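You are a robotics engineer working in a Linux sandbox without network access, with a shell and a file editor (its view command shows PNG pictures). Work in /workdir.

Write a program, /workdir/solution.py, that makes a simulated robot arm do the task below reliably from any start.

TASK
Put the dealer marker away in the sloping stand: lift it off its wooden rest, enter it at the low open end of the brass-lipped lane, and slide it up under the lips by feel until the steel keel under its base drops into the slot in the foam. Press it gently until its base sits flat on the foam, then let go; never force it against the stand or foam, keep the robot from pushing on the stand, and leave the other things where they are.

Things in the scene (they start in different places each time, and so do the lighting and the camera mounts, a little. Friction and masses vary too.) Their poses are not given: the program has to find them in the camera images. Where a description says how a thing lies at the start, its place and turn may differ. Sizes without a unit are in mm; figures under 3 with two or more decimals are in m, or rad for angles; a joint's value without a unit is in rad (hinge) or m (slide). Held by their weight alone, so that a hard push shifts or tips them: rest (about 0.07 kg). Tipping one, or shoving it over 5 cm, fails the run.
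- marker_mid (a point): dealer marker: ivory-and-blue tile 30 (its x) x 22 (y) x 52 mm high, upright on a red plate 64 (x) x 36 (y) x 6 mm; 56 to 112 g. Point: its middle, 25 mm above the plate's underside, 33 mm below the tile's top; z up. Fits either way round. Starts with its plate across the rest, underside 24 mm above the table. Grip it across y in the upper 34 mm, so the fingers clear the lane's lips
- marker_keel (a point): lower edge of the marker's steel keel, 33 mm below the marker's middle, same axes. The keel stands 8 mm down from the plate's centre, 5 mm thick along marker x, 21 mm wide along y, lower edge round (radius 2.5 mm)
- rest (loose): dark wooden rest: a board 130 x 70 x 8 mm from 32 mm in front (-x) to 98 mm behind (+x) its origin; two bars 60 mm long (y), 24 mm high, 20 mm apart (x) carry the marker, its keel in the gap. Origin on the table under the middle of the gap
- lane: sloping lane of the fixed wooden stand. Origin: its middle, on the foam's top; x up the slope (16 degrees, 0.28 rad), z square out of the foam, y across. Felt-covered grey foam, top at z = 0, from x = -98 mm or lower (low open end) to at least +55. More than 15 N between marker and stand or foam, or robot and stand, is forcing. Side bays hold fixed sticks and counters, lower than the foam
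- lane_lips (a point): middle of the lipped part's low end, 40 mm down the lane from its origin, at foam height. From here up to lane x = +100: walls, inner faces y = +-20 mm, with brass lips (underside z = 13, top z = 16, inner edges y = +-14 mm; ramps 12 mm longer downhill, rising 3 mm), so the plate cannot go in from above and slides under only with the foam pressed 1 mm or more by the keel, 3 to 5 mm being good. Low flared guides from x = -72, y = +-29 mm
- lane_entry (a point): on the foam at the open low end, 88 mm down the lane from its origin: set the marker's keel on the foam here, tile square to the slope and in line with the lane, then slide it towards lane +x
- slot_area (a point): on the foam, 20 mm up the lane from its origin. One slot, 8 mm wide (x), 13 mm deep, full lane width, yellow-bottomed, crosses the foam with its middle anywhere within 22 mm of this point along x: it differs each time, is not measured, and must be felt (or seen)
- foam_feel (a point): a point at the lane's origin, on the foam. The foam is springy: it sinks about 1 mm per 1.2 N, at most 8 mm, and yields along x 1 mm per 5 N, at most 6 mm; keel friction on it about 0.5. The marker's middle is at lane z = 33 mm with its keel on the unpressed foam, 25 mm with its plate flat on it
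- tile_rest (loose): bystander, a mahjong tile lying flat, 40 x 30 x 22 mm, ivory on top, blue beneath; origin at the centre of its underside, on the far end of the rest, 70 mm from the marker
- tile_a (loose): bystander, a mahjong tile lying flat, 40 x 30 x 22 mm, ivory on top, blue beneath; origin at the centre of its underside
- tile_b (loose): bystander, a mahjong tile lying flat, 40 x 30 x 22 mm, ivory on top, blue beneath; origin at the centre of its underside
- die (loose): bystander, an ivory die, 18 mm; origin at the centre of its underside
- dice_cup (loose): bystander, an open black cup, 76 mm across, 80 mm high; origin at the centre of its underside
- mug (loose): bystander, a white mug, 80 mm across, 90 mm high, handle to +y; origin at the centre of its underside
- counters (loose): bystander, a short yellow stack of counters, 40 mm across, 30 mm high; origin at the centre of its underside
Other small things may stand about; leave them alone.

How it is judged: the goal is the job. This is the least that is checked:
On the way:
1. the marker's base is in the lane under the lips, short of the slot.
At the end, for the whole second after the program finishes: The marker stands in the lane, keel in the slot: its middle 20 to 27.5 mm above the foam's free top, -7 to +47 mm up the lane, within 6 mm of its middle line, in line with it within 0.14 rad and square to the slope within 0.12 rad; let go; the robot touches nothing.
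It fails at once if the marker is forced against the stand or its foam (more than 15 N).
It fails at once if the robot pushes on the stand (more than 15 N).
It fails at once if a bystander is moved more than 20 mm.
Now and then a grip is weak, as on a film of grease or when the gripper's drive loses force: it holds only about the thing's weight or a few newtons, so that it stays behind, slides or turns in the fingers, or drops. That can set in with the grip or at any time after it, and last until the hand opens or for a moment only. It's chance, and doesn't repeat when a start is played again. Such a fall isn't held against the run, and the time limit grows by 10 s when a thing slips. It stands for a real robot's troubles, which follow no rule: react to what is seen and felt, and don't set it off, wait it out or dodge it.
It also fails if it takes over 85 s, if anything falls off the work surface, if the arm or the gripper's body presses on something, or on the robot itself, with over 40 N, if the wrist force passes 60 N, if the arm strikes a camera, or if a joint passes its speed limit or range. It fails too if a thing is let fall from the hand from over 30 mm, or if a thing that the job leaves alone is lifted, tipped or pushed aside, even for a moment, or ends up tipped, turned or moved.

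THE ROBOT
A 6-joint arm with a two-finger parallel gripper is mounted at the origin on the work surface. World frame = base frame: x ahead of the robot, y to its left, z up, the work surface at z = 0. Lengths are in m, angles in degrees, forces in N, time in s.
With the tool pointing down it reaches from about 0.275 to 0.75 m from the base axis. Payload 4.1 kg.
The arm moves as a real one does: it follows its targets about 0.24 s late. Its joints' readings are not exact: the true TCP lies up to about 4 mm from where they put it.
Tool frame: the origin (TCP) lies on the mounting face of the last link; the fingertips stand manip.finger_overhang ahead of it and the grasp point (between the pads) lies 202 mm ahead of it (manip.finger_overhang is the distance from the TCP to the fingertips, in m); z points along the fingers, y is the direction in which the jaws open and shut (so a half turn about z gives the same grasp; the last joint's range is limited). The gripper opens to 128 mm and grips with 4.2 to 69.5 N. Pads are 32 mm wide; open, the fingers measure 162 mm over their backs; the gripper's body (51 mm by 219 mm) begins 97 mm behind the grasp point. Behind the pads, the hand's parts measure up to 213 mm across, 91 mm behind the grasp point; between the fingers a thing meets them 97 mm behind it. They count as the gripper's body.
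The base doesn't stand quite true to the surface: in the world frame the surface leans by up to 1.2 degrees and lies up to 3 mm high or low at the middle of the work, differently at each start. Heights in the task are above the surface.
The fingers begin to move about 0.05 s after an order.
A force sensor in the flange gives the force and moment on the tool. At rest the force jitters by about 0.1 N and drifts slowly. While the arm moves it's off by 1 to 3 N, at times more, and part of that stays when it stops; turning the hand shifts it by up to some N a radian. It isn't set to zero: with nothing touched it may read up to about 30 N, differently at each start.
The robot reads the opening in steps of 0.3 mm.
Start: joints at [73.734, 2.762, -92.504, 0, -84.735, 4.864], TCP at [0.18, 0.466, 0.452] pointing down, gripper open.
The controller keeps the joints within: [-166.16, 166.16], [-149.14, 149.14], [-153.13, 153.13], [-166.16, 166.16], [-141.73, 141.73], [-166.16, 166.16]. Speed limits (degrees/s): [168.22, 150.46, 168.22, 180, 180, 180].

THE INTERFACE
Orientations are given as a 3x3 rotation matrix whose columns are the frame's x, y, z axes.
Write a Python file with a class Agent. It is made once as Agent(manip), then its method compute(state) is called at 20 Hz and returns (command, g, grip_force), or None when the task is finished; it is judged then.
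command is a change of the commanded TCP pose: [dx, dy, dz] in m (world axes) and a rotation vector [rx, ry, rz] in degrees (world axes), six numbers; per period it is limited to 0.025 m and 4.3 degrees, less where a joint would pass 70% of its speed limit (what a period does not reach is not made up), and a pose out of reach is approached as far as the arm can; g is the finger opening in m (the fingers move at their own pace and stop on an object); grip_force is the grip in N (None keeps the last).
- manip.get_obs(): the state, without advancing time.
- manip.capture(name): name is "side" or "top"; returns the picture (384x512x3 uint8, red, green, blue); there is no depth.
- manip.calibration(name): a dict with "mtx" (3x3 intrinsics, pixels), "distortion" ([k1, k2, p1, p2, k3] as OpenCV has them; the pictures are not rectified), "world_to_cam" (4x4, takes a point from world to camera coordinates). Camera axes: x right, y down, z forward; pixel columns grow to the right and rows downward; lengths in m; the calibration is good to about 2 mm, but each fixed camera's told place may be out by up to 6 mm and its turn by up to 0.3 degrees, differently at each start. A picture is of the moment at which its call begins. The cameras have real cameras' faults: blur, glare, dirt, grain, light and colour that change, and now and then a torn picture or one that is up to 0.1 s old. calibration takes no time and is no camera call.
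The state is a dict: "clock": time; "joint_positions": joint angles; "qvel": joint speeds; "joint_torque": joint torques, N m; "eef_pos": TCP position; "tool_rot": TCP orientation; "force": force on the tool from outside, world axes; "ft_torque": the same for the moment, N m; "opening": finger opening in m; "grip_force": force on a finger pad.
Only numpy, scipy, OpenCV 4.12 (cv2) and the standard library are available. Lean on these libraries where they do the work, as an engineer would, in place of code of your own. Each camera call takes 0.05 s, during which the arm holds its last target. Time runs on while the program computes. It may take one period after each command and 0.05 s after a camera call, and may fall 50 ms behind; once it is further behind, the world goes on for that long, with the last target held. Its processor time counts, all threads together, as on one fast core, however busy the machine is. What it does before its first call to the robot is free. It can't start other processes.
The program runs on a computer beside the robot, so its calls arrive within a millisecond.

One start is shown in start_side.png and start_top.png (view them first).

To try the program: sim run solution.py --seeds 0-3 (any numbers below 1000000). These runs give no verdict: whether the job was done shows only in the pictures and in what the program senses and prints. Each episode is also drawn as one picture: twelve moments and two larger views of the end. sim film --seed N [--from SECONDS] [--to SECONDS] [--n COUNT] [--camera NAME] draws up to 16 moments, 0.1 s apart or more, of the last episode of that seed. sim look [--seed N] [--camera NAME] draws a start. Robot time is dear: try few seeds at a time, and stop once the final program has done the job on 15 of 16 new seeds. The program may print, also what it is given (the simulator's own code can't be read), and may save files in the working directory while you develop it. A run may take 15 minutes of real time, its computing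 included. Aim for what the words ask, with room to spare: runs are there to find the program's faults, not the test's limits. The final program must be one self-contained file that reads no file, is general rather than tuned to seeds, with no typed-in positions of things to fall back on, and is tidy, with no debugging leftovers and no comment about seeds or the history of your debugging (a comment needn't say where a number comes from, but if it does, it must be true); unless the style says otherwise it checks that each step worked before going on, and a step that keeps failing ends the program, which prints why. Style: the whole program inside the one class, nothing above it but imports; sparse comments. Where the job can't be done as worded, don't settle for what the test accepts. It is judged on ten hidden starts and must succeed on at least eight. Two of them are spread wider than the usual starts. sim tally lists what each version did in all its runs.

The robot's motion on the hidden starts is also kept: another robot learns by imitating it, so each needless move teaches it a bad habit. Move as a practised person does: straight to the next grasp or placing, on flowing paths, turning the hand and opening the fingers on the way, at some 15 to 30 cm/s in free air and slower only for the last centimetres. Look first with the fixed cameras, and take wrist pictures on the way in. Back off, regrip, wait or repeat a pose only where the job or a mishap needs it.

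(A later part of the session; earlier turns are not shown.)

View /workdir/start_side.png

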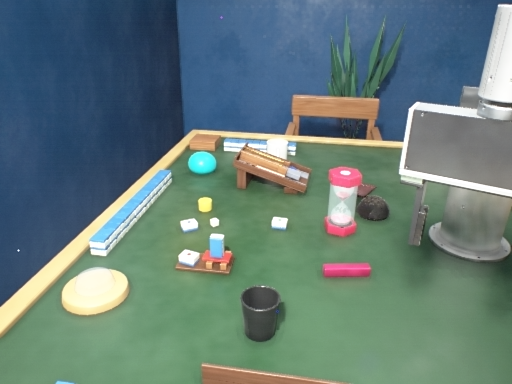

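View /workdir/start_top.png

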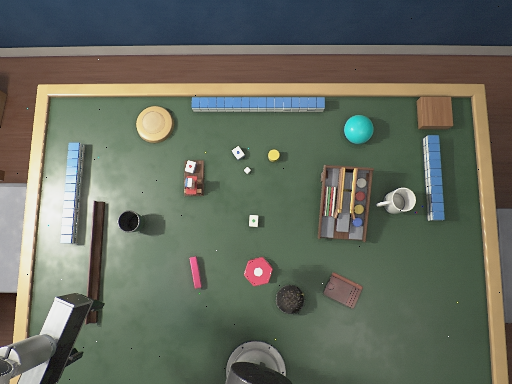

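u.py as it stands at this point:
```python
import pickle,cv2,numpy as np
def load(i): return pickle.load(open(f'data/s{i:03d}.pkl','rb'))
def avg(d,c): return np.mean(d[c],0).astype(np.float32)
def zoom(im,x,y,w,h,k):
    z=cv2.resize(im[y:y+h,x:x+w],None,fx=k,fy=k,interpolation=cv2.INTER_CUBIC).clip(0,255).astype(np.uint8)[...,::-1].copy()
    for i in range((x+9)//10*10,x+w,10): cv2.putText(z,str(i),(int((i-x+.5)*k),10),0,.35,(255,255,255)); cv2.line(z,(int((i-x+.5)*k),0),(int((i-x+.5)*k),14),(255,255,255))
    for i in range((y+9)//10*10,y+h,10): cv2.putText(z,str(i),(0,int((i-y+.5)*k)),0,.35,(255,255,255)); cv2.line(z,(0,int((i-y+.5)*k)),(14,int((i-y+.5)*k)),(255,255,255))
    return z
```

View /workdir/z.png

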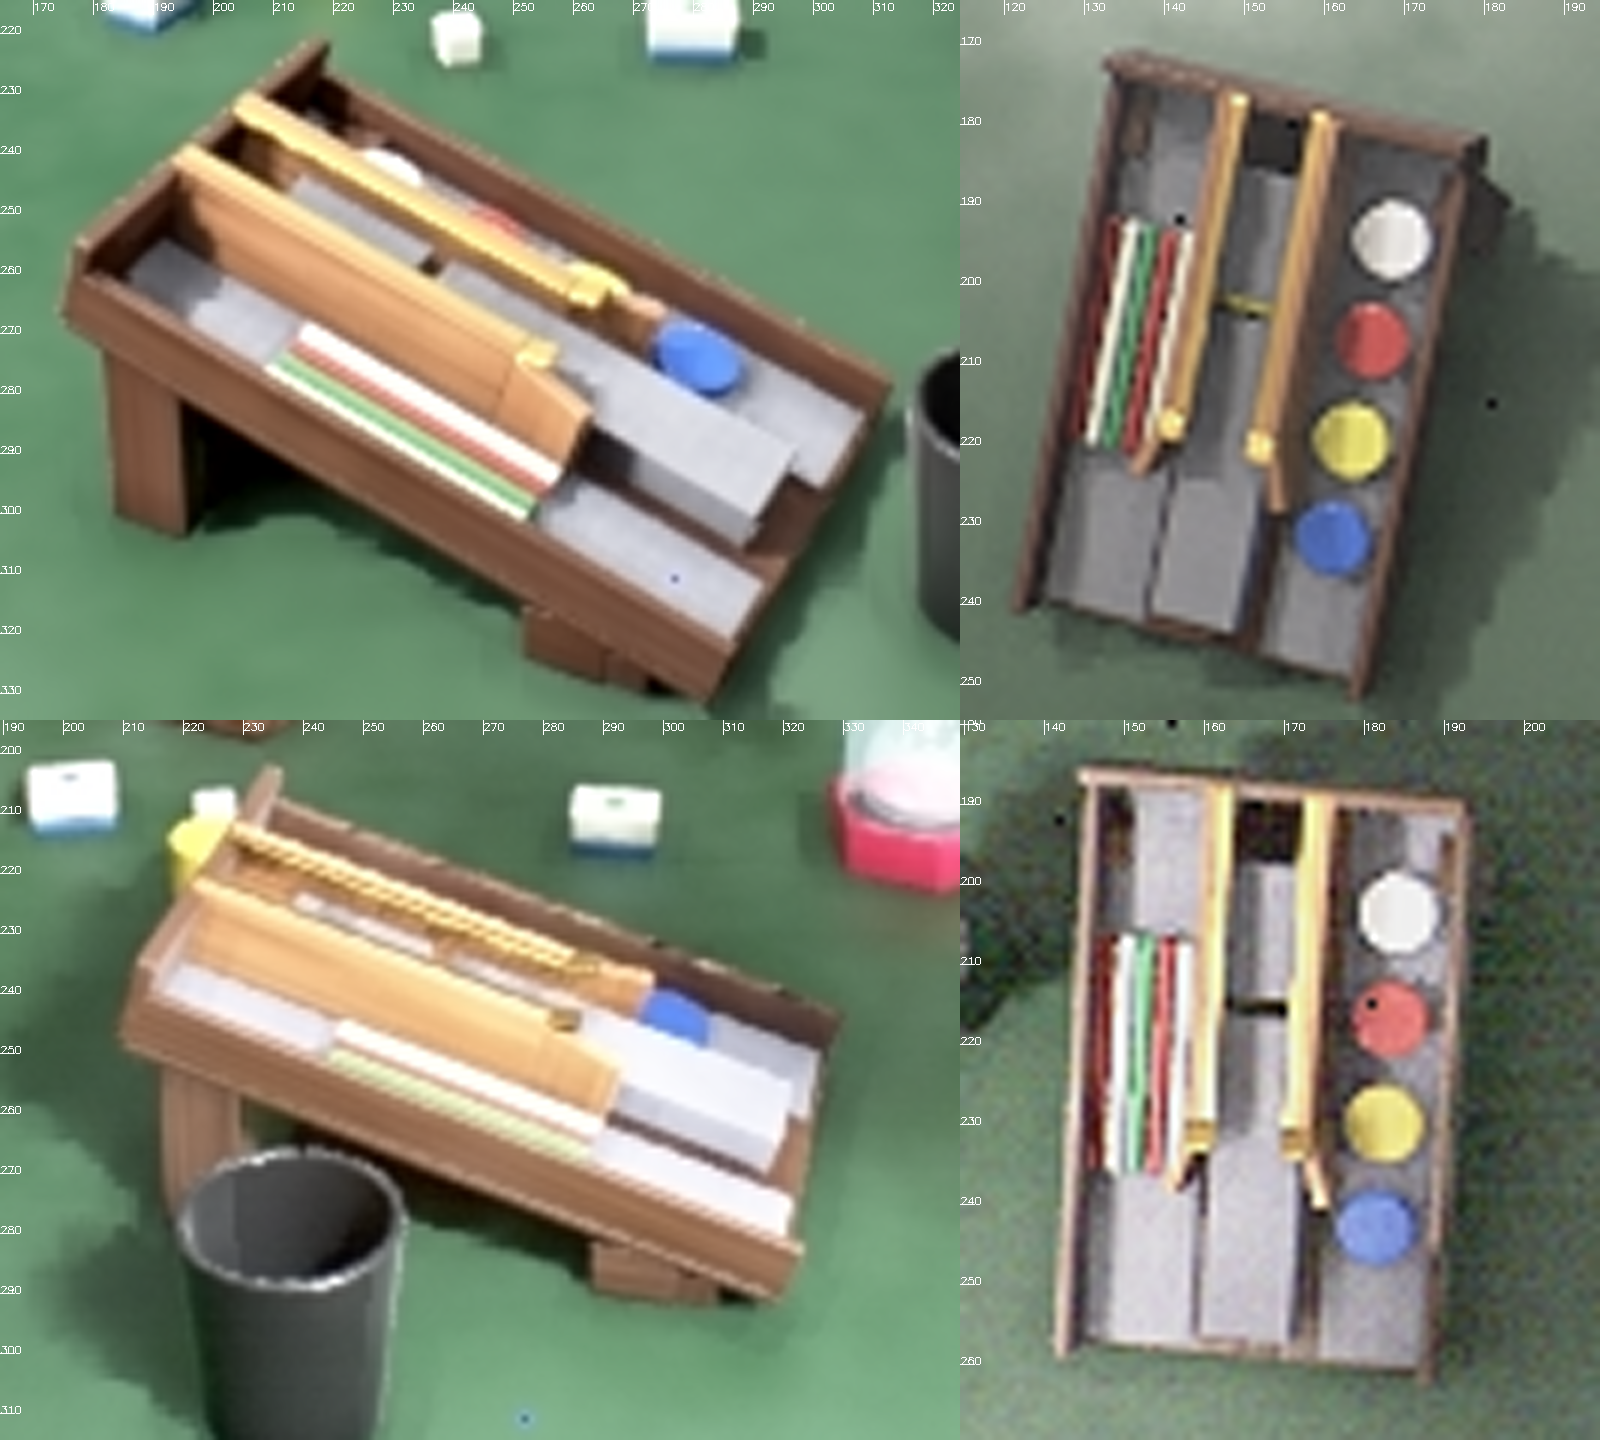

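```bash
cd /workdir; cat >> u.py <<'E'
def ray(cal,p):
    u=cv2.undistortPoints(np.array([[p]],float),cal['mtx'],cal['distortion']).ravel()
    T=np.linalg.inv(cal['world_to_cam']);d=T[:3,:3]@np.r_[u,1]
    return T[:3,3],d/np.linalg.norm(d)
def tri(rs):
    A=sum(np.eye(3)-np.outer(d,d) for o,d in rs);b=sum((np.eye(3)-np.outer(d,d))@o for o,d in rs)
    p=np.linalg.solve(A,b);return p,np.linalg.norm(np.cross(p-rs[0][0],rs[0][1]))*2
E
python3 - <<'E'
from u import *
from scipy.spatial.transform import Rotation as R
np.set_printoptions(precision=1,suppress=True)
for seed,s0,t0,dy,P in((15,(165,215),(115,165),0,dict(lipLhi=((185,150),(1236,95)),lipRhi=((245,100),(1323,114)),lipLlo=((548,358),(1170,438)),lipRlo=((600,287),(1257,460)),blue=((698,358),(1332,538)),backL=((80,238),(1108,62)),backR=((325,42),(1482,136)),lowL=((735,645),(1018,605)),lowR=((890,380),(1358,695)),foamL=((757,505),(1152,615)),foamR=((797,448),(1238,633)),guideL=((588,412),(1138,470)),stickhi=((305,328),(1187,234)),sticklo=((560,472),(1150,455)),bayL=((762,585),(1145,618)),bayR=((865,412),(1350,675)))),
 (6,(190,195),(130,180),720,dict(lipLhi=((197,885),(1217,786)),lipRhi=((235,832),(1318,790)),lipLlo=((578,1018),(1198,1147)),lipRlo=((597,968),(1295,1158)),blue=((675,1018),(1374,1228)),backL=((143,958),(1082,775)),backR=((277,768),(1467,803)),lowL=((802,1243),(1065,1355)),lowR=((840,1015),(1425,1378)),guideL=((617,1065),(1178,1188)),guideR=((650,972),(1322,1203))))):
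    d=load(seed);W={}
    for k,(s,t) in P.items():
        ps=(s[0]/6+s0[0]-.5,(s[1]-dy)/6+s0[1]-.5);pt=((t[0]-960)/8+t0[0]-.5,(t[1]-dy)/8+t0[1]-.5)
        W[k]=tri([ray(d['side_cal'],ps),ray(d['top_cal'],pt)])
    hi=(W['lipLhi'][0]+W['lipRhi'][0])/2;lo=(W['lipLlo'][0]+W['lipRlo'][0])/2
    v=hi-lo;yaw=np.arctan2(v[1],v[0]);M=R.from_euler('ZY',[yaw,-.28]).as_matrix()
    o=hi-M@[.1,0,.016];print(o*1e3,np.degrees(yaw),np.linalg.inv(d['top_cal']['world_to_cam'])[:3,3]*1e3,np.linalg.inv(d['side_cal']['world_to_cam'])[:3,3]*1e3)
    for k,(p,e) in W.items():print(k,M.T@(p-o)*1e3,round(e*1e3,1))
    def onz(t,z):
        pt=((t[0]-960)/8+t0[0]-.5,(t[1]-dy)/8+t0[1]-.5);c,r=ray(d['top_cal'],pt);c=M.T@(c-o);r=M.T@r
        return (c+r*(z/1e3-c[2])/r[2])*1e3
    for t in ([(1392,240),(1372,342),(1351,440),(1332,538),(1112,218),(1130,222),(1147,225),(1168,228),(1187,234),(1078,440),(1150,455)] if seed==15 else [(1399,914),(1390,1020),(1383,1124),(1374,1228),(1110,936),(1127,936),(1147,936),(1167,936),(1184,936),(1097,1172),(1173,1172)]): print(onz(t,-8))
E
```

```text
[571.7 348.   77.7] -15.694116676387878 [ 423.3  -45.  1328.7] [ 409.6 1072.4  606. ]
lipLhi [99.9 19.2 16.2] 1.8
lipRhi [100.1 -19.2  15.8] 3.8
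lipLlo [-49.7  20.1  16.1] 1.4
lipRlo [-48.9 -20.1  19.3] 0.5
blue [-84.9 -48.9 -13.1] 0.8
backL [101.1  77.6  13.6] 1.0
backR [103.7 -84.4   3.5] 7.3
lowL [-147.1   77.8    2.2] 3.7
lowR [-147.7  -77.    -2.9] 1.2
foamL [-132.8   18.2    2.9] 1.7
foamR [-133.   -19.7   -1.2] 0.1
guideL [-69.4  31.7  13.8] 2.2
stickhi [ 31.2  38.7 -10.1] 1.3
sticklo [-69.  37. -11.] 1.7
bayL [-144.3   28.4  -18.4] 1.4
bayR [-144.6  -68.5  -14.7] 2.1
[ 51.9 -50.5  -8. ]
[  6.3 -50.7  -8. ]
[-38.1 -50.1  -8. ]
[-82.9 -50.4  -8. ]
[31.  72.1 -8. ]
[31.3 63.9 -8. ]
[31.8 56.3 -8. ]
[32.8 46.9 -8. ]
[32.3 38.2 -8. ]
[-68.9  69.1  -8. ]
[-67.3  36.1  -8. ]
[520.6 270.6  76.5] -3.6908110997768153 [ 412.6  -12.9 1308.1] [ 401.5 1099.9  592.7]
lipLhi [100.   20.9  15.4] 1.2
lipRhi [100.  -20.9  16.6] 2.7
lipLlo [-49.7  19.9  20.9] 0.3
lipRlo [-51.  -19.9  19.3] 0.9
blue [-86.6 -48.8  -7.8] 1.7
backL [101.1  76.5  15.2] 3.8
backR [ 99.7 -81.3  14.8] 2.4
lowL [-148.8   76.3    4.1] 0.2
lowR [-147.6  -76.1    4. ] 4.2
guideL [-69.2  29.2  14.1] 0.9
guideR [-70.1 -31.9  18.5] 0.8
[ 49.1 -51.6  -8. ]
[  4.  -50.4  -8. ]
[-40.6 -50.   -8. ]
[-85.8 -48.7  -8. ]
[29.6 68.6 -8. ]
[30.2 61.4 -8. ]
[30.9 53.1 -8. ]
[31.6 44.7 -8. ]
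[32.2 37.6 -8. ]
[-71.8  69.7  -8. ]
[-69.   37.5  -8. ]
```

```bash
cd /workdir; cat > vis.py <<'E'
import numpy as np, cv2
from scipy.spatial import ConvexHull
from scipy.spatial.transform import Rotation as R
def solid(pts,col):
    pts=np.array(pts,float)/1e3
    return pts,np.unique(ConvexHull(pts).equations.round(6),axis=0),np.array(col,float)
def box(x,y,z,col): return solid([(a,b,c) for a in x for b in y for c in z],col)
def disc(x,y,r,z,col): return solid([(x+r*np.cos(a),y+r*np.sin(a),c) for a in np.arange(10)*np.pi/5 for c in z],col)
WOOD,OAK,BRASS,GREY=(115,80,65),(190,140,90),(235,195,110),(140,140,145)
RED,IVORY,BLUE,GREEN=(195,75,75),(235,235,230),(85,125,205),(80,110,85)
SP=dict(W=78,wi=72,lo=-147,hi=105,zw=1,zb=13,zf=-23,zbay=-16,cy=-50,cx=-85,cp=45,cr=15,cz=-9,sx0=-70,sx1=31,sy=37,sp=8,sz=-9,wo=24.5,lo2=24,gz=12,by0=27,by1=71,bx=-144,fw=19,fl=140,fh=57)
def stand(slot=20,P=SP):
    g=type('g',(),P)
    m=[box((g.lo,g.hi),(-g.wi,g.wi),(-30,g.zf),WOOD),box((100,g.hi),(-g.W,g.W),(-30,g.zb),WOOD),
       box((slot-g.fl,slot-4),(-g.fw,g.fw),(-16,0),GREY),box((slot+4,slot+g.fh),(-g.fw,g.fw),(-16,0),GREY),box((slot-4,slot+4),(-g.fw,g.fw),(-16,-13),(70,65,30))]
    for s in(1,-1):
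        m+=[box((g.lo,100),(s*g.wi,s*g.W),(-30,g.zw),WOOD),box((g.bx,100),(s*g.by0,s*g.by1),(g.zf,g.zbay),GREY),
            box((-40,100),(s*20,s*g.wo),(g.zf,16),OAK),box((-40,100),(s*14,s*20),(13,16),BRASS),
            solid([(x,s*y,z+d) for x,d in((-52,3),(-40,0)) for y in(14,g.lo2) for z in(13,16)],BRASS),
            solid([(x,s*(y+d),z) for x,y in((-72,29),(-40,20)) for d in(0,4) for z in(g.zf,g.gz)],OAK)]
    for i,c in enumerate((BLUE,(205,195,85),RED,IVORY)): m.append(disc(g.cx+g.cp*i,g.cy,g.cr,(g.zbay,g.cz),c))
    for i,c in enumerate((IVORY,RED,(70,160,90),IVORY,RED)): m.append(box((g.sx0,g.sx1),(g.sy+g.sp*i-3,g.sy+g.sp*i+3),(g.zbay,g.sz),c))
    return m
def marker(s=1,b=4):
    return [box((-32,32),(-18,18),(-25,-19),RED),box((-15,15),(-11*s,b*s),(-19,33),IVORY),box((-15,15),(b*s,11*s),(-19,33),BLUE),box((-2.5,2.5),(-10.5,10.5),(-33,-25),GREY)]
def rest():
    return [box((-32,98),(-35,35),(-49,-41),WOOD),box((-22,-10),(-30,30),(-41,-25),OAK),box((10,22),(-30,30),(-41,-25),OAK),box((50,90),(-15,15),(-41,-19),IVORY)]
def project(cal,p):
    T=cal['world_to_cam']
    return cv2.projectPoints(np.reshape(p,(-1,3))@T[:3,:3].T+T[:3,3],np.zeros(3),np.zeros(3),cal['mtx'],cal['distortion'])[0][:,0]
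def opp(im): return np.asarray(im,np.float32)@np.float32([[1,0,.15],[-1,.7,.2],[0,-.7,.1]])
class View:
    def __init__(s,cal,im,parts,p,M,margin=6,k=2):
        s.cal=cal;s.k=k
        uv=project(cal,np.vstack([q[0] for q in parts])@M.T+p)
        s.lo=np.maximum(uv.min(0)-margin,0).astype(int);s.hi=np.minimum(uv.max(0)+margin+1,im.shape[1::-1]).astype(int)
        s.im=im[s.lo[1]:s.hi[1],s.lo[0]:s.hi[0]]
        g=np.stack(np.meshgrid(*[(np.arange(a*k,b*k)+.5)/k-.5 for a,b in zip(s.lo,s.hi)]),-1)
        n=cv2.undistortPoints(g.reshape(-1,1,2),cal['mtx'],cal['distortion']).reshape(g.shape)
        T=np.linalg.inv(cal['world_to_cam']);s.o=T[:3,3]
        s.d=(np.dstack([n,np.ones(g.shape[:2])])@T[:3,:3].T).astype(np.float32)
    def render(s,parts,p,M):
        d=s.d@M.astype(np.float32);o=(s.o-p)@M
        depth=np.full(d.shape[:2],np.inf,np.float32);lab=np.zeros(d.shape[:2],int);cols=[GREEN]
        for v,pl,c in parts:
            uv=(project(s.cal,v@M.T+p)-s.lo+.5)*s.k
            a=np.maximum(uv.min(0)-1,0).astype(int);b=np.maximum(uv.max(0)+2,0).astype(int);w=np.s_[a[1]:b[1],a[0]:b[0]]
            h=(pl[:,:3]@o+pl[:,3]).astype(np.float32);f=h>0
            den=np.tensordot(pl[:,:3].astype(np.float32),d[w],(1,2))
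            q=-den/h[:,None,None]
            near=q[f].min(0);far=q[~f].max(0)
            t=1/np.maximum(near,1e-6)
            hit=(near>far)&(near>0)&(t<depth[w])
            depth[w][hit]=t[hit]
            n=pl[f,:3][q[f].argmin(0)[hit]]
            lab[w][hit]=len(cols)+np.abs(n).argmax(1);cols+=[c]*3
        return lab,depth,np.array(cols,np.float32)
    def synth(s,parts,p,M,w=None,sig=.6):
        lab,depth,cols=s.render(parts,p,M)
        H,W=s.im.shape[:2];k=s.k
        used=np.flatnonzero(np.bincount(lab.ravel(),minlength=len(cols)));idx=np.zeros(len(cols),int);idx[used]=np.arange(len(used))
        pix=(np.arange(H*k)//k*W)[:,None]+np.arange(W*k)//k
        A=np.bincount((pix*len(used)+idx[lab]).ravel(),minlength=H*W*len(used)).astype(np.float32).reshape(H,W,-1)/k/k
        A=cv2.GaussianBlur(A,(3,3),sig).reshape(H*W,-1)
        y=s.im.reshape(-1,3);w=np.ones(len(y),np.float32) if w is None else w
        c0=opp(cols[used]);X=np.c_[A@c0,np.ones(len(y))]
        c0=np.c_[c0,np.ones(len(c0))]@np.linalg.lstsq(X*w[:,None],y*w[:,None],rcond=None)[0]
        Aw=A.T*w
        c=np.linalg.solve(Aw@A+.7*np.eye(len(used)),Aw@y+.7*c0)
        return (A@c).reshape(H,W,3).astype(np.float32),depth[::k,::k]
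    def fit(s,parts,p,M,iters=8,turn=True,stop=1e-4):
        """moves across the line of sight and turns about the vertical"""
        w=None;T=s.cal['world_to_cam'][:3,:3];f=s.cal['mtx'][0,0]
        los=(p-s.o)/np.linalg.norm(p-s.o);e1=np.cross(T[1],los);e1/=np.linalg.norm(e1);e2=np.cross(los,e1)
        d=s.d[::s.k,::s.k].reshape(-1,3)
        for it in range(iters):
            im,depth=s.synth(parts,p,M,w)
            r=(s.im-im).reshape(-1,3);e=(r**2).sum(1)
            depth=cv2.erode(depth,np.ones((5,5))).ravel();on=np.isfinite(depth)
            w=(on/(1+e/(2*np.median(e[on])+1))).astype(np.float32)
            X=s.o+d[on]*depth[on,None];n=d[on]@T.T
            g=[cv2.Sobel(im,-1,*a,ksize=1).reshape(-1,3)[on]/2 for a in((1,0),(0,1))]
            J=[]
            for v in[e1,e2]+[np.cross([0,0,1],X-p)]*turn:
                v=np.broadcast_to(v,X.shape)@T.T;u=(v[:,:2]-n[:,:2]*v[:,2:])*f/depth[on,None]
                J.append(-(g[0]*u[:,:1]+g[1]*u[:,1:]))
            sw=np.sqrt(w[on])[:,None]
            x=np.linalg.lstsq(np.array([(j*sw).ravel() for j in J]).T,(r[on]*sw).ravel(),rcond=None)[0]*1.3
            p=p+x[0]*e1+x[1]*e2
            if turn:M=R.from_rotvec([0,0,x[2]]).as_matrix()@M
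            if np.hypot(x[0],x[1])<stop and (not turn or abs(x[2])<.002):break
        y=s.im.reshape(-1,3)[on]
        s.last=im
        return p,M,1-e[on].sum()/((y-y.mean(0))**2).sum()
def onz(cal,uv,z):
    u=cv2.undistortPoints(np.array([[uv]],float),cal['mtx'],cal['distortion']).ravel()
    T=np.linalg.inv(cal['world_to_cam']);d=T[:3,:3]@np.r_[u,1]
    return T[:3,3]+d*(z-T[2,3])/d[2]
def rot(yaw,pitch=0): return R.from_euler('ZY',[yaw,pitch]).as_matrix()
def search(cal,im,parts,z,pitch,yaws):
    p=onz(cal,(256,192),z);v=View(cal,im,parts,p,rot(0,pitch),40)
    lab,_,cols=v.render(parts,p,rot(0,pitch));t=cv2.resize(opp(cols)[lab],None,fx=.5,fy=.5,interpolation=cv2.INTER_AREA)
    c=project(cal,p)[0]-v.lo;on=np.argwhere(lab>0)[:,::-1]/2
    im=cv2.pyrDown(im);best=(-1,)
    for y in yaws:
        A=cv2.getRotationMatrix2D(c,np.degrees(y),1);q=on@A[:,:2].T+A[:,2];a=q.min(0)-2;A[:,2]-=a
        tt=cv2.pyrDown(cv2.warpAffine(t,A,(q.max(0)+2-a).astype(int),borderMode=cv2.BORDER_REPLICATE))
        _,sc,_,loc=cv2.minMaxLoc(cv2.matchTemplate(im,tt,cv2.TM_CCOEFF_NORMED))
        if sc>best[0]:best=(sc,np.array(loc)*2+c-a,y)
    return onz(cal,best[1],z),rot(best[2],pitch),best[0]
E
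cat > t1.py <<'E'
from u import *;from vis import *;import time
cv2.setNumThreads(1)
np.set_printoptions(precision=1,suppress=True)
out=[];tiles=[]
def inv(im): return (im@np.linalg.inv(opp(np.eye(3)))).clip(0,255).astype(np.uint8)[...,::-1]
for i in range(24):
    d=load(i);top=opp(avg(d,'top'));side=opp(avg(d,'side'));t0=time.time();row=[];res={}
    for nm,parts,z,pitch in(('S',stand(),.077,-.28),('M',marker()+rest(),.049,0)):
        p,M,sc=search(d['top_cal'],top,parts,z,pitch,np.radians(np.arange(-60,61,8)))
        v=View(d['top_cal'],top,parts,p,M);p1,M1,q1=v.fit(parts,p,M,12)
        v2=View(d['side_cal'],side,parts,p1,M1,10);p2,M2,q2=v2.fit(parts,p1,M1,15,False)
        un=lambda a:a/np.linalg.norm(a)
        P,e=tri([(v.o,un(p1-v.o)),(v2.o,un(p2-v2.o))])
        print(i,nm,'%.2f %.2f %.2f'%(sc,q1,q2),(p1-p)*1e3,P*1e3,'e%.1f'%(e*1e3),'yaw %.1f %.1f'%tuple(np.degrees([np.arctan2(m[1,0],m[0,0]) for m in(M,M1)])),end=' | ' if nm=='S' else '')
        res[nm]=(p1,M1,p2,P)
        row+=[cv2.resize(inv(a),(200,200),interpolation=cv2.INTER_CUBIC) for a in(v.im,v.last,v2.im,v2.last)]
    print(' %.2f'%(time.time()-t0));tiles.append(np.hstack(row));out.append(res)
cv2.imwrite('z.png',np.vstack(tiles[:8]));pickle.dump(out,open('poses.pkl','wb'))
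E
OMP_NUM_THREADS=1 python3 t1.py
```

View /workdir/z.png

```text
 ** On entry to DLASCL parameter number  4 had an illegal value
 ** On entry to DLASCL parameter number  4 had an illegal value
/workdir/vis.py:81: RuntimeWarning: overflow encountered in multiply
  X=s.o+d[on]*depth[on,None];n=d[on]@T.T
numpy/_core/numeric.py:1753: RuntimeWarning: invalid value encountered in multiply
  multiply(a1, b2, out=cp0)
numpy/_core/numeric.py:1757: RuntimeWarning: invalid value encountered in multiply
  multiply(a0, b2, out=tmp)
Traceback (most recent call last):
  File "/workdir/t1.py", line 10, in <module>
    v=View(d['top_cal'],top,parts,p,M);p1,M1,q1=v.fit(parts,p,M,12)
                                                ~~~~~^^^^^^^^^^^^^^
  File "/workdir/vis.py", line 88, in fit
    x=np.linalg.lstsq(np.array([(j*sw).ravel() for j in J]).T,(r[on]*sw).ravel(),rcond=None)[0]*1.3
      ~~~~~~~~~~~~~~~^^^^^^^^^^^^^^^^^^^^^^^^^^^^^^^^^^^^^^^^^^^^^^^^^^^^^^^^^^^^^^^^^^^^^^^
numpy.linalg.LinAlgError: SVD did not converge in Linear Least Squares
```

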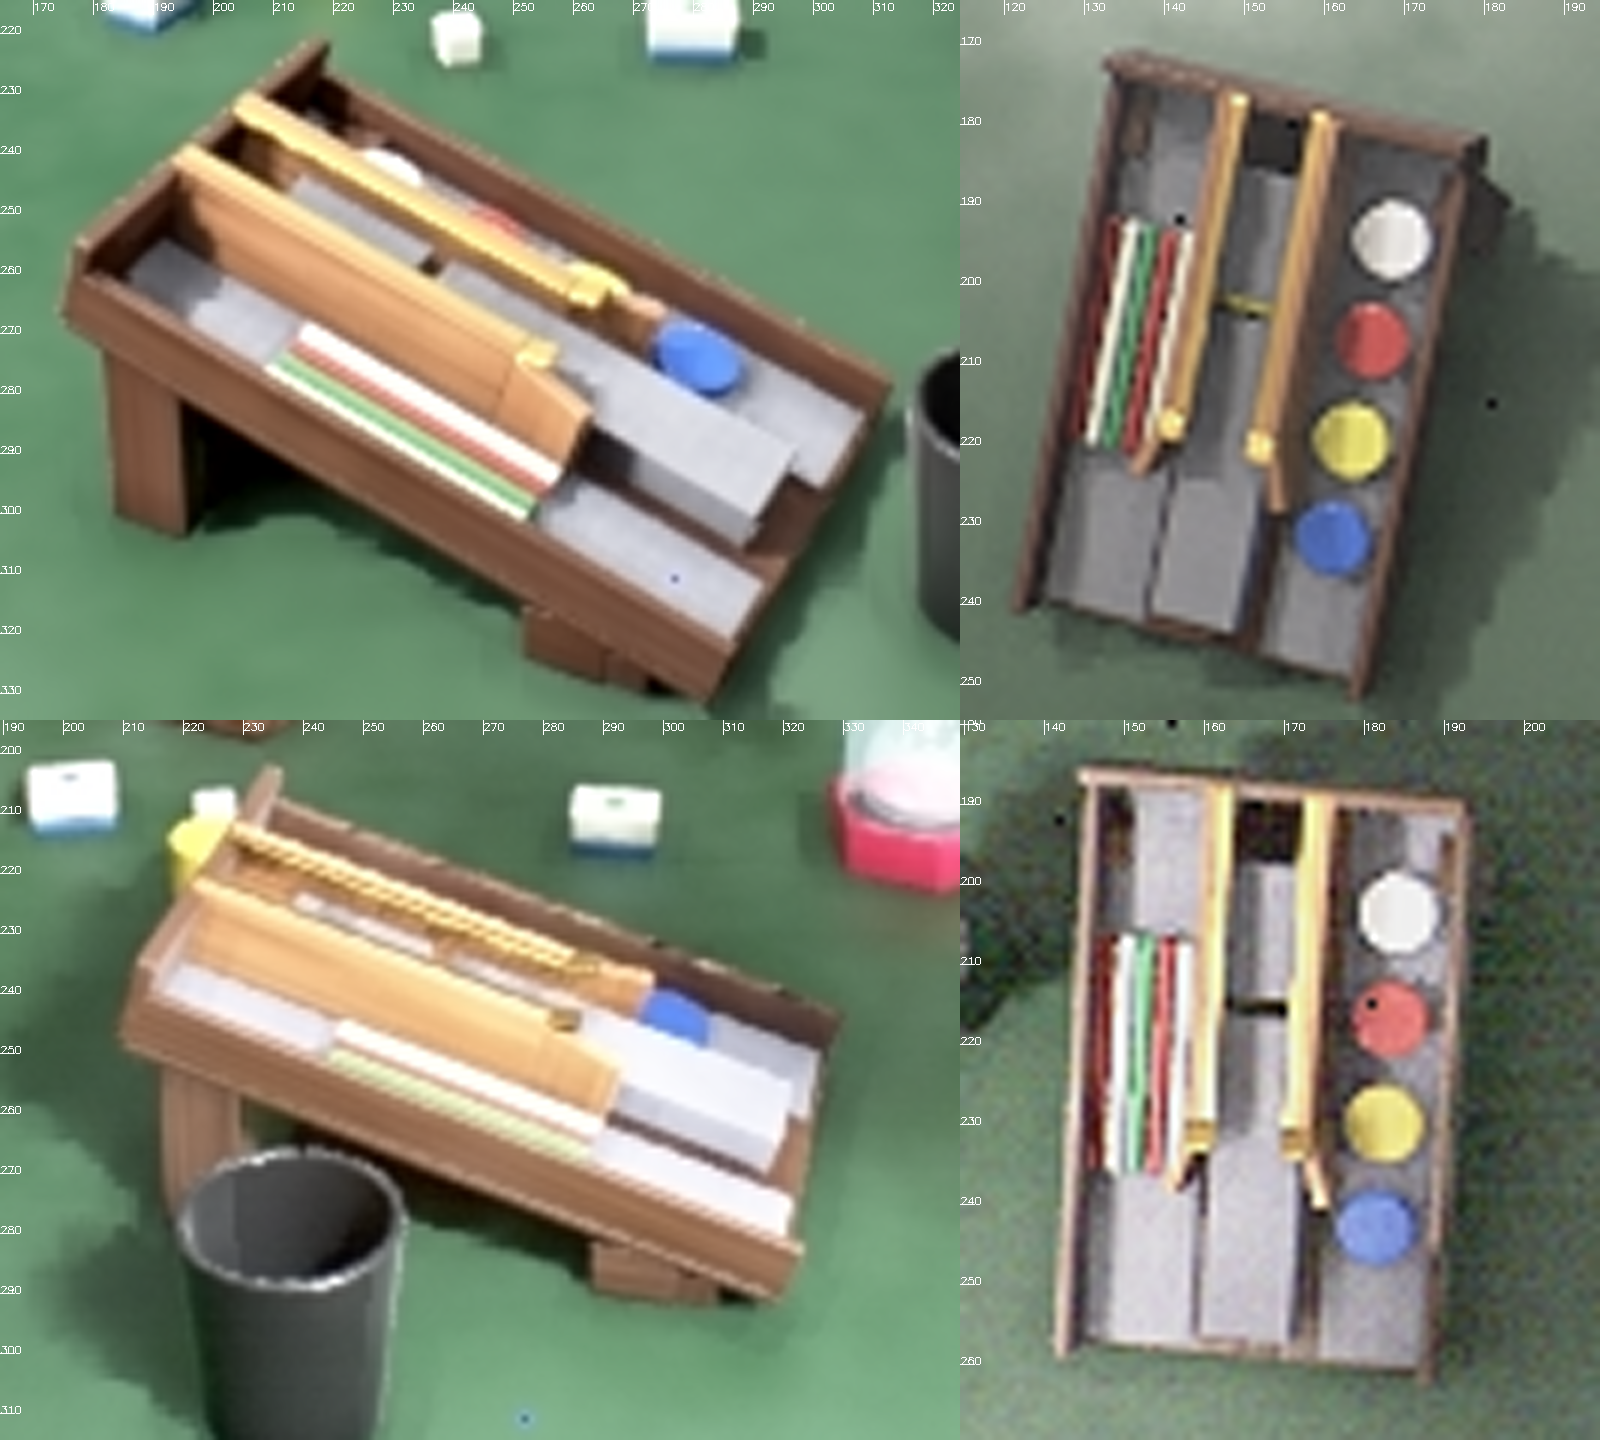

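```bash
cd /workdir; sed -i 's/on=np.isfinite(depth)/on=depth<9/' vis.py; OMP_NUM_THREADS=1 python3 t1.py
```

View /workdir/z.png

```text
0 S 0.77 0.75 0.74 [-1.5  0.8 -0.2] [618.2 101.9  72.6] e2.3 yaw -12.0 -17.0 | 0 M 0.85 0.81 0.72 [-0.5 -2.6  0.1] [573.6 -91.   41.9] e0.5 yaw 12.0 7.0 0.76
1 S 0.77 0.85 0.73 [2.5 2.5 0.1] [ 635.2 -167.8   75.2] e0.2 yaw 12.0 15.6 | 1 M 0.73 0.81 0.87 [-1.8  4.4  0.8] [581.4 318.3  51.1] e1.3 yaw -28.0 -19.0 0.54
2 S 0.70 0.76 0.79 [-0.6 -0.8 -0.3] [558.1 300.5  76.5] e0.6 yaw -12.0 -14.3 | 2 M 0.89 0.84 0.90 [ 2.   2.3 -0. ] [ 551.4 -188.4   43.9] e0.6 yaw -36.0 -37.3 0.51
3 S 0.75 0.81 0.68 [ 3.3 -1.6  0.6] [ 520.9 -228.5   71.3] e2.7 yaw 4.0 2.7 | 3 M 0.89 0.80 0.84 [ 0.9 -0.4  0.1] [644.9  96.7  48.1] e3.5 yaw -12.0 -10.1 0.62
4 S 0.75 0.76 0.74 [ 3.1 -0.3  0.3] [576.9 274.5  75.1] e0.7 yaw -12.0 -14.7 | 4 M 0.86 0.73 0.85 [ 0.8  0.7 -0. ] [ 513.2 -118.8   48.3] e3.2 yaw 12.0 8.5 1.09
5 S 0.79 0.82 0.58 [ 1.8 -2.8  0.8] [ 626.4 -254.3   68.6] e3.4 yaw -12.0 -7.9 | 5 M 0.74 0.76 0.81 [0.2 8.8 1.9] [607.1 239.9  50.8] e0.1 yaw -36.0 -36.6 0.84
6 S 0.69 0.73 0.79 [-3.6  1.5  0. ] [518.1 270.9  77.6] e0.1 yaw -4.0 -4.3 | 6 M 0.90 0.68 0.84 [-0.  -0.3  0. ] [ 686.6 -109.9   51.2] e0.8 yaw -12.0 -14.9 0.72
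7 S 0.79 0.74 0.74 [-3.1  3.  -0.7] [ 563.4 -105.9   72.5] e3.2 yaw -12.0 -9.7 | 7 M 0.90 0.81 0.87 [-0.1 -0.6 -0.1] [646.  142.9  51.9] e4.3 yaw 12.0 10.2 0.83
8 S 0.77 0.76 0.83 [ 2.3 -1.1  0.1] [569.  256.1  78.4] e2.5 yaw 12.0 9.8 | 8 M 0.82 0.76 0.78 [-0.5 -4.8  0.9] [ 587.  -276.4   53.6] e0.4 yaw -4.0 -11.8 0.89
9 S 0.75 0.75 0.70 [3.4 0.6 0.4] [ 617.9 -164.4   63.8] e3.1 yaw 12.0 9.6 | 9 M 0.76 0.71 0.82 [0.1 3.7 0.5] [668.5 174.6  35.1] e4.4 yaw 4.0 2.3 0.81
10 S 0.78 0.76 0.81 [2.3 0.9 0.5] [576.7 233.   76.2] e5.1 yaw -12.0 -12.3 | 10 M 0.86 0.83 0.84 [-1.8 -5.6  0.7] [ 567.2 -245.6   45.5] e6.7 yaw 28.0 19.1 1.17
11 S 0.61 0.67 0.72 [4.2 0.3 0.5] [545.8 262.   73.4] e11.5 yaw -12.0 -15.9 | 11 M 0.86 0.81 0.82 [2.6 1.  0.4] [ 648.5 -140.2   49.4] e16.2 yaw -20.0 -19.7 0.89
12 S 0.84 0.82 0.63 [-2.2 -0.2 -0.3] [ 573.  -209.4   81.9] e4.3 yaw -12.0 -11.3 | 12 M 0.81 0.75 0.85 [1.8 1.6 0.6] [619.5 261.3  52.9] e1.6 yaw -12.0 -7.9 0.52
13 S 0.79 0.78 0.73 [ 1.7 -2.7  0.6] [ 605.  -171.    76.3] e8.3 yaw -12.0 -8.4 | 13 M 0.80 0.70 0.81 [0.3 2.9 0.6] [513.7 256.2  54.9] e8.3 yaw -4.0 -6.2 0.60
14 S 0.82 0.82 0.64 [ 1.   1.7 -0.1] [ 632.  -159.9   77.5] e5.5 yaw 12.0 12.7 | 14 M 0.82 0.79 0.83 [-2.2 -0.8 -0.5] [640.7 162.3  51.3] e3.2 yaw 12.0 10.0 0.51
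15 S 0.71 0.79 0.75 [2.4 0.8 0.5] [571.5 348.9  75.9] e2.7 yaw -12.0 -15.6 | 15 M 0.75 0.72 0.85 [-4.2 -2.   0. ] [ 545.9 -349.    41. ] e1.3 yaw -12.0 -8.7 0.84
16 S 0.77 0.77 0.68 [ 2.5 -2.7  0.8] [ 586.8 -183.    79.4] e8.2 yaw -4.0 -5.1 | 16 M 0.80 0.64 0.72 [-4.4  2.4  0.3] [469.  308.7  48.5] e8.0 yaw 28.0 28.4 0.57
17 S 0.71 0.72 0.74 [2.1 4.  1.1] [606.4 249.1  84.3] e5.0 yaw -4.0 -4.7 | 17 M 0.79 0.76 0.84 [-2.1  0.6 -0.2] [ 469.1 -255.5   51.7] e6.5 yaw 20.0 6.8 0.73
18 S 0.79 0.82 0.60 [-3.4 -1.3 -0.1] [ 541.1 -316.3   70.5] e1.4 yaw -20.0 -14.8 | 18 M 0.70 0.25 0.39 [-12.5 -11.9   4. ] [ 262.  -310.6   47.8] e8.4 yaw 60.0 56.7 0.62
19 S 0.80 0.80 0.72 [-0.5 -0.  -0.1] [ 618.6 -209.2   76.1] e2.0 yaw -12.0 -15.2 | 19 M 0.74 0.83 0.90 [-1.7  6.8  1.4] [471.7 260.5  54.3] e3.1 yaw -12.0 -13.2 0.57
20 S 0.72 0.81 0.63 [ 1.1 -3.   1. ] [ 523.8 -356.3   75.4] e3.7 yaw -4.0 1.0 | 20 M 0.82 0.74 0.88 [-0.7  5.3  0.4] [683.  167.4  47.8] e4.6 yaw 12.0 11.3 0.60
21 S 0.74 0.76 0.70 [-2.5  1.6  0.1] [542.9 261.1  76.5] e9.5 yaw -12.0 -14.0 | 21 M 0.81 0.77 0.83 [ 2.2 -4.4  1. ] [ 604.7 -215.7   49.4] e12.8 yaw 4.0 -3.1 0.91
22 S 0.79 0.82 0.63 [ 3.  -2.9  0.8] [677.5 -82.2  72.4] e2.2 yaw 4.0 5.3 | 22 M 0.87 0.82 0.86 [-2.8 -0.6 -0.4] [507.1 234.1  48.3] e0.7 yaw 28.0 30.4 0.50
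23 S 0.82 0.79 0.70 [-1.2  3.   0.2] [564.7 128.8  73.3] e1.8 yaw -12.0 -13.4 | 23 M 0.82 0.89 0.74 [1.4 0.4 0.3] [ 665.4 -153.1   50. ] e2.0 yaw 4.0 2.5 0.56
```

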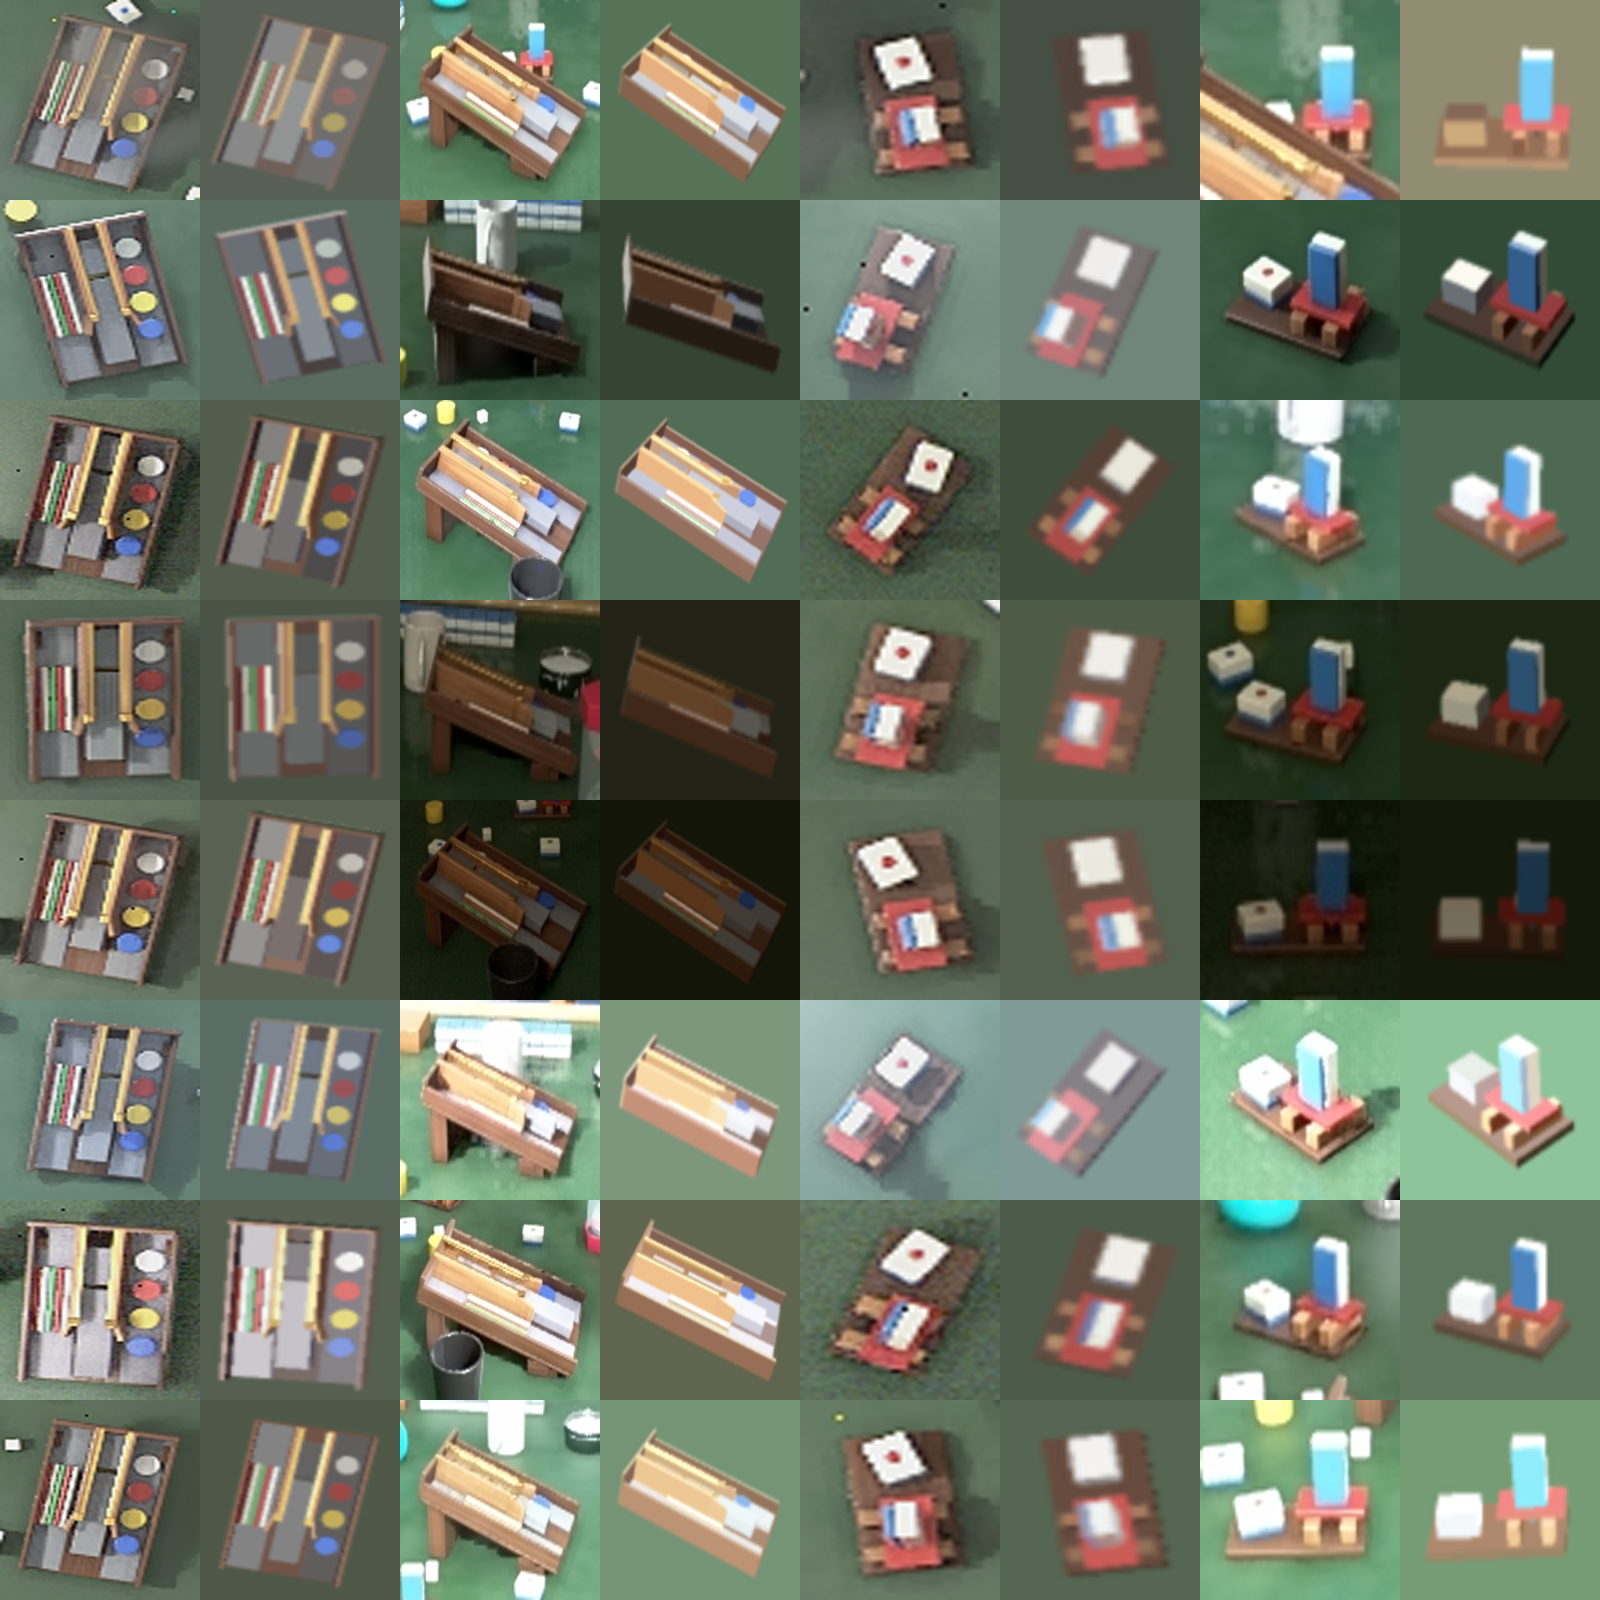

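```bash
cd /workdir; cat > t2.py <<'E'
from u import *;from vis import *;import vis
from multiprocessing import Pool
cv2.setNumThreads(1)
PO=pickle.load(open('poses.pkl','rb'))
D=[load(i) for i in range(24)]
def cost(v,parts,p,M):
    im,dep=v.synth(parts,p,M);e=((v.im-im)**2).sum(2)
    if not hasattr(v,'on'): v.on=cv2.erode(dep,np.ones((7,7)))<9;v.s=2*np.median(e[v.on])
    return np.log1p(e[v.on]/v.s).sum()
def job(a):
    i,P,st=a;d=D[i];p1,M,p2,Q=st[:4]
    un=lambda a:a/np.linalg.norm(a)
    o=np.linalg.inv(d['top_cal']['world_to_cam'])[:3,3];p1=o+(p1-o)*(Q[2]-o[2])/(p1[2]-o[2])
    v=View(d['top_cal'],opp(avg(d,'top')),stand(),p1,M,k=3);v2=View(d['side_cal'],opp(avg(d,'side')),stand(),p2,M,k=3)
    p2=v2.o+un(p2-v2.o)*np.linalg.norm(Q-v2.o)
    ss=np.arange(-6,47,1.5);c=[cost(v,stand(s,P),p1,M) for s in ss];slot=ss[np.argmin(c)]
    m=stand(slot,P);p1,M,q1=v.fit(m,p1,M);p2,_,q2=v2.fit(m,p2,M,8,False)
    Q,e=tri([(v.o,un(p1-v.o)),(v2.o,un(p2-v2.o))])
    G={}
    for k in P:
        h=.4 if k in('cp','sp') else 1.5
        G[k]=[sum(cost(u,stand(slot,{**P,k:P[k]+s*h}),p,M) for u,p in((v,p1),(v2,p2))) for s in(-1,0,1)]
    return (p1,M,p2,Q,slot,q1,q2),G
P=dict(SP);st=[r['S'] for r in PO]
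with Pool(4) as pool:
  for it in range(6):
    r=pool.map(job,[(i,P,st[i]) for i in range(24)]);st=[a for a,b in r]
    for k in P:
        a,b,c=np.sum([g[k] for _,g in r],0);h=.4 if k in('cp','sp') else 1.5
        P[k]=round(float(P[k]+.8*h*np.clip((a-c)/2/max(a+c-2*b,1e-3),-1.2,1.2)),1)
    print(P,np.mean([s[5:] for s in st],0),flush=True)
print([float(s[4]) for s in st],np.mean([s[3][2] for s in st]),np.std([s[3][2] for s in st]))
pickle.dump((P,st),open('geo.pkl','wb'))
E
time OMP_NUM_THREADS=1 python3 t2.py
```

```text
{'W': 79.4, 'wi': 73.4, 'lo': -148.4, 'hi': 104.7, 'zw': 1.2, 'zb': 13.5, 'zf': -21.6, 'zbay': -16.7, 'cy': -50.6, 'cx': -84.5, 'cp': 45.3, 'cr': 15.9, 'cz': -7.9, 'sx0': -69.0, 'sx1': 31.1, 'sy': 37.6, 'sp': 8.4, 'sz': -7.6, 'wo': 25.9, 'lo2': 25.4, 'gz': 13.4, 'by0': 27.1, 'by1': 69.6, 'bx': -144.4, 'fw': 18.9, 'fl': 140.2, 'fh': 58.4} [0.79612845 0.7270956 ]
{'W': 80.0, 'wi': 73.7, 'lo': -148.8, 'hi': 104.5, 'zw': 1.0, 'zb': 14.0, 'zf': -20.2, 'zbay': -16.3, 'cy': -50.2, 'cx': -84.3, 'cp': 45.4, 'cr': 15.9, 'cz': -9.3, 'sx0': -68.7, 'sx1': 31.2, 'sy': 37.4, 'sp': 8.3, 'sz': -7.1, 'wo': 26.3, 'lo2': 26.4, 'gz': 14.4, 'by0': 26.6, 'by1': 70.5, 'bx': -144.7, 'fw': 18.9, 'fl': 140.4, 'fh': 59.8} [0.81850344 0.72514707]
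{'W': 80.3, 'wi': 73.9, 'lo': -148.9, 'hi': 104.4, 'zw': 0.9, 'zb': 14.3, 'zf': -20.8, 'zbay': -16.3, 'cy': -50.3, 'cx': -84.3, 'cp': 45.4, 'cr': 16.1, 'cz': -9.1, 'sx0': -68.5, 'sx1': 31.3, 'sy': 37.4, 'sp': 8.3, 'sz': -5.7, 'wo': 26.4, 'lo2': 26.4, 'gz': 14.7, 'by0': 26.6, 'by1': 70.5, 'bx': -144.9, 'fw': 19.0, 'fl': 140.6, 'fh': 61.2} [0.82251924 0.7270071 ]
{'W': 80.5, 'wi': 74.0, 'lo': -149.0, 'hi': 104.4, 'zw': 0.8, 'zb': 14.4, 'zf': -21.0, 'zbay': -16.2, 'cy': -50.2, 'cx': -84.2, 'cp': 45.4, 'cr': 16.1, 'cz': -9.2, 'sx0': -68.4, 'sx1': 31.3, 'sy': 37.3, 'sp': 8.3, 'sz': -5.1, 'wo': 26.5, 'lo2': 26.3, 'gz': 14.7, 'by0': 26.5, 'by1': 70.6, 'bx': -145.0, 'fw': 19.0, 'fl': 140.9, 'fh': 62.1} [0.82342345 0.7245853 ]
{'W': 80.6, 'wi': 74.0, 'lo': -149.0, 'hi': 104.4, 'zw': 0.8, 'zb': 14.5, 'zf': -21.0, 'zbay': -16.2, 'cy': -50.2, 'cx': -84.1, 'cp': 45.4, 'cr': 16.2, 'cz': -9.1, 'sx0': -68.3, 'sx1': 31.3, 'sy': 37.3, 'sp': 8.3, 'sz': -5.0, 'wo': 26.5, 'lo2': 26.3, 'gz': 14.8, 'by0': 26.5, 'by1': 70.6, 'bx': -145.0, 'fw': 19.1, 'fl': 141.0, 'fh': 62.4} [0.8241327 0.7252895]
{'W': 80.7, 'wi': 74.0, 'lo': -149.0, 'hi': 104.4, 'zw': 0.8, 'zb': 14.5, 'zf': -21.1, 'zbay': -16.2, 'cy': -50.2, 'cx': -84.1, 'cp': 45.4, 'cr': 16.2, 'cz': -9.2, 'sx0': -68.3, 'sx1': 31.3, 'sy': 37.3, 'sp': 8.3, 'sz': -4.9, 'wo': 26.5, 'lo2': 26.4, 'gz': 14.8, 'by0': 26.4, 'by1': 70.6, 'bx': -145.0, 'fw': 19.1, 'fl': 141.1, 'fh': 62.4} [0.825398  0.7246817]
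[21.0, 16.5, 28.5, 27.0, 39.0, 19.5, 6.0, 33.0, 24.0, 30.0, 30.0, 21.0, 39.0, 3.0, 27.0, 7.5, 6.0, 25.5, 27.0, 16.5, -1.5, 4.5, 3.0, 28.5] 0.07439139261070693 0.0041833916507978165

real	3m31.999s
user	12m48.576s
sys	0m8.035s
```

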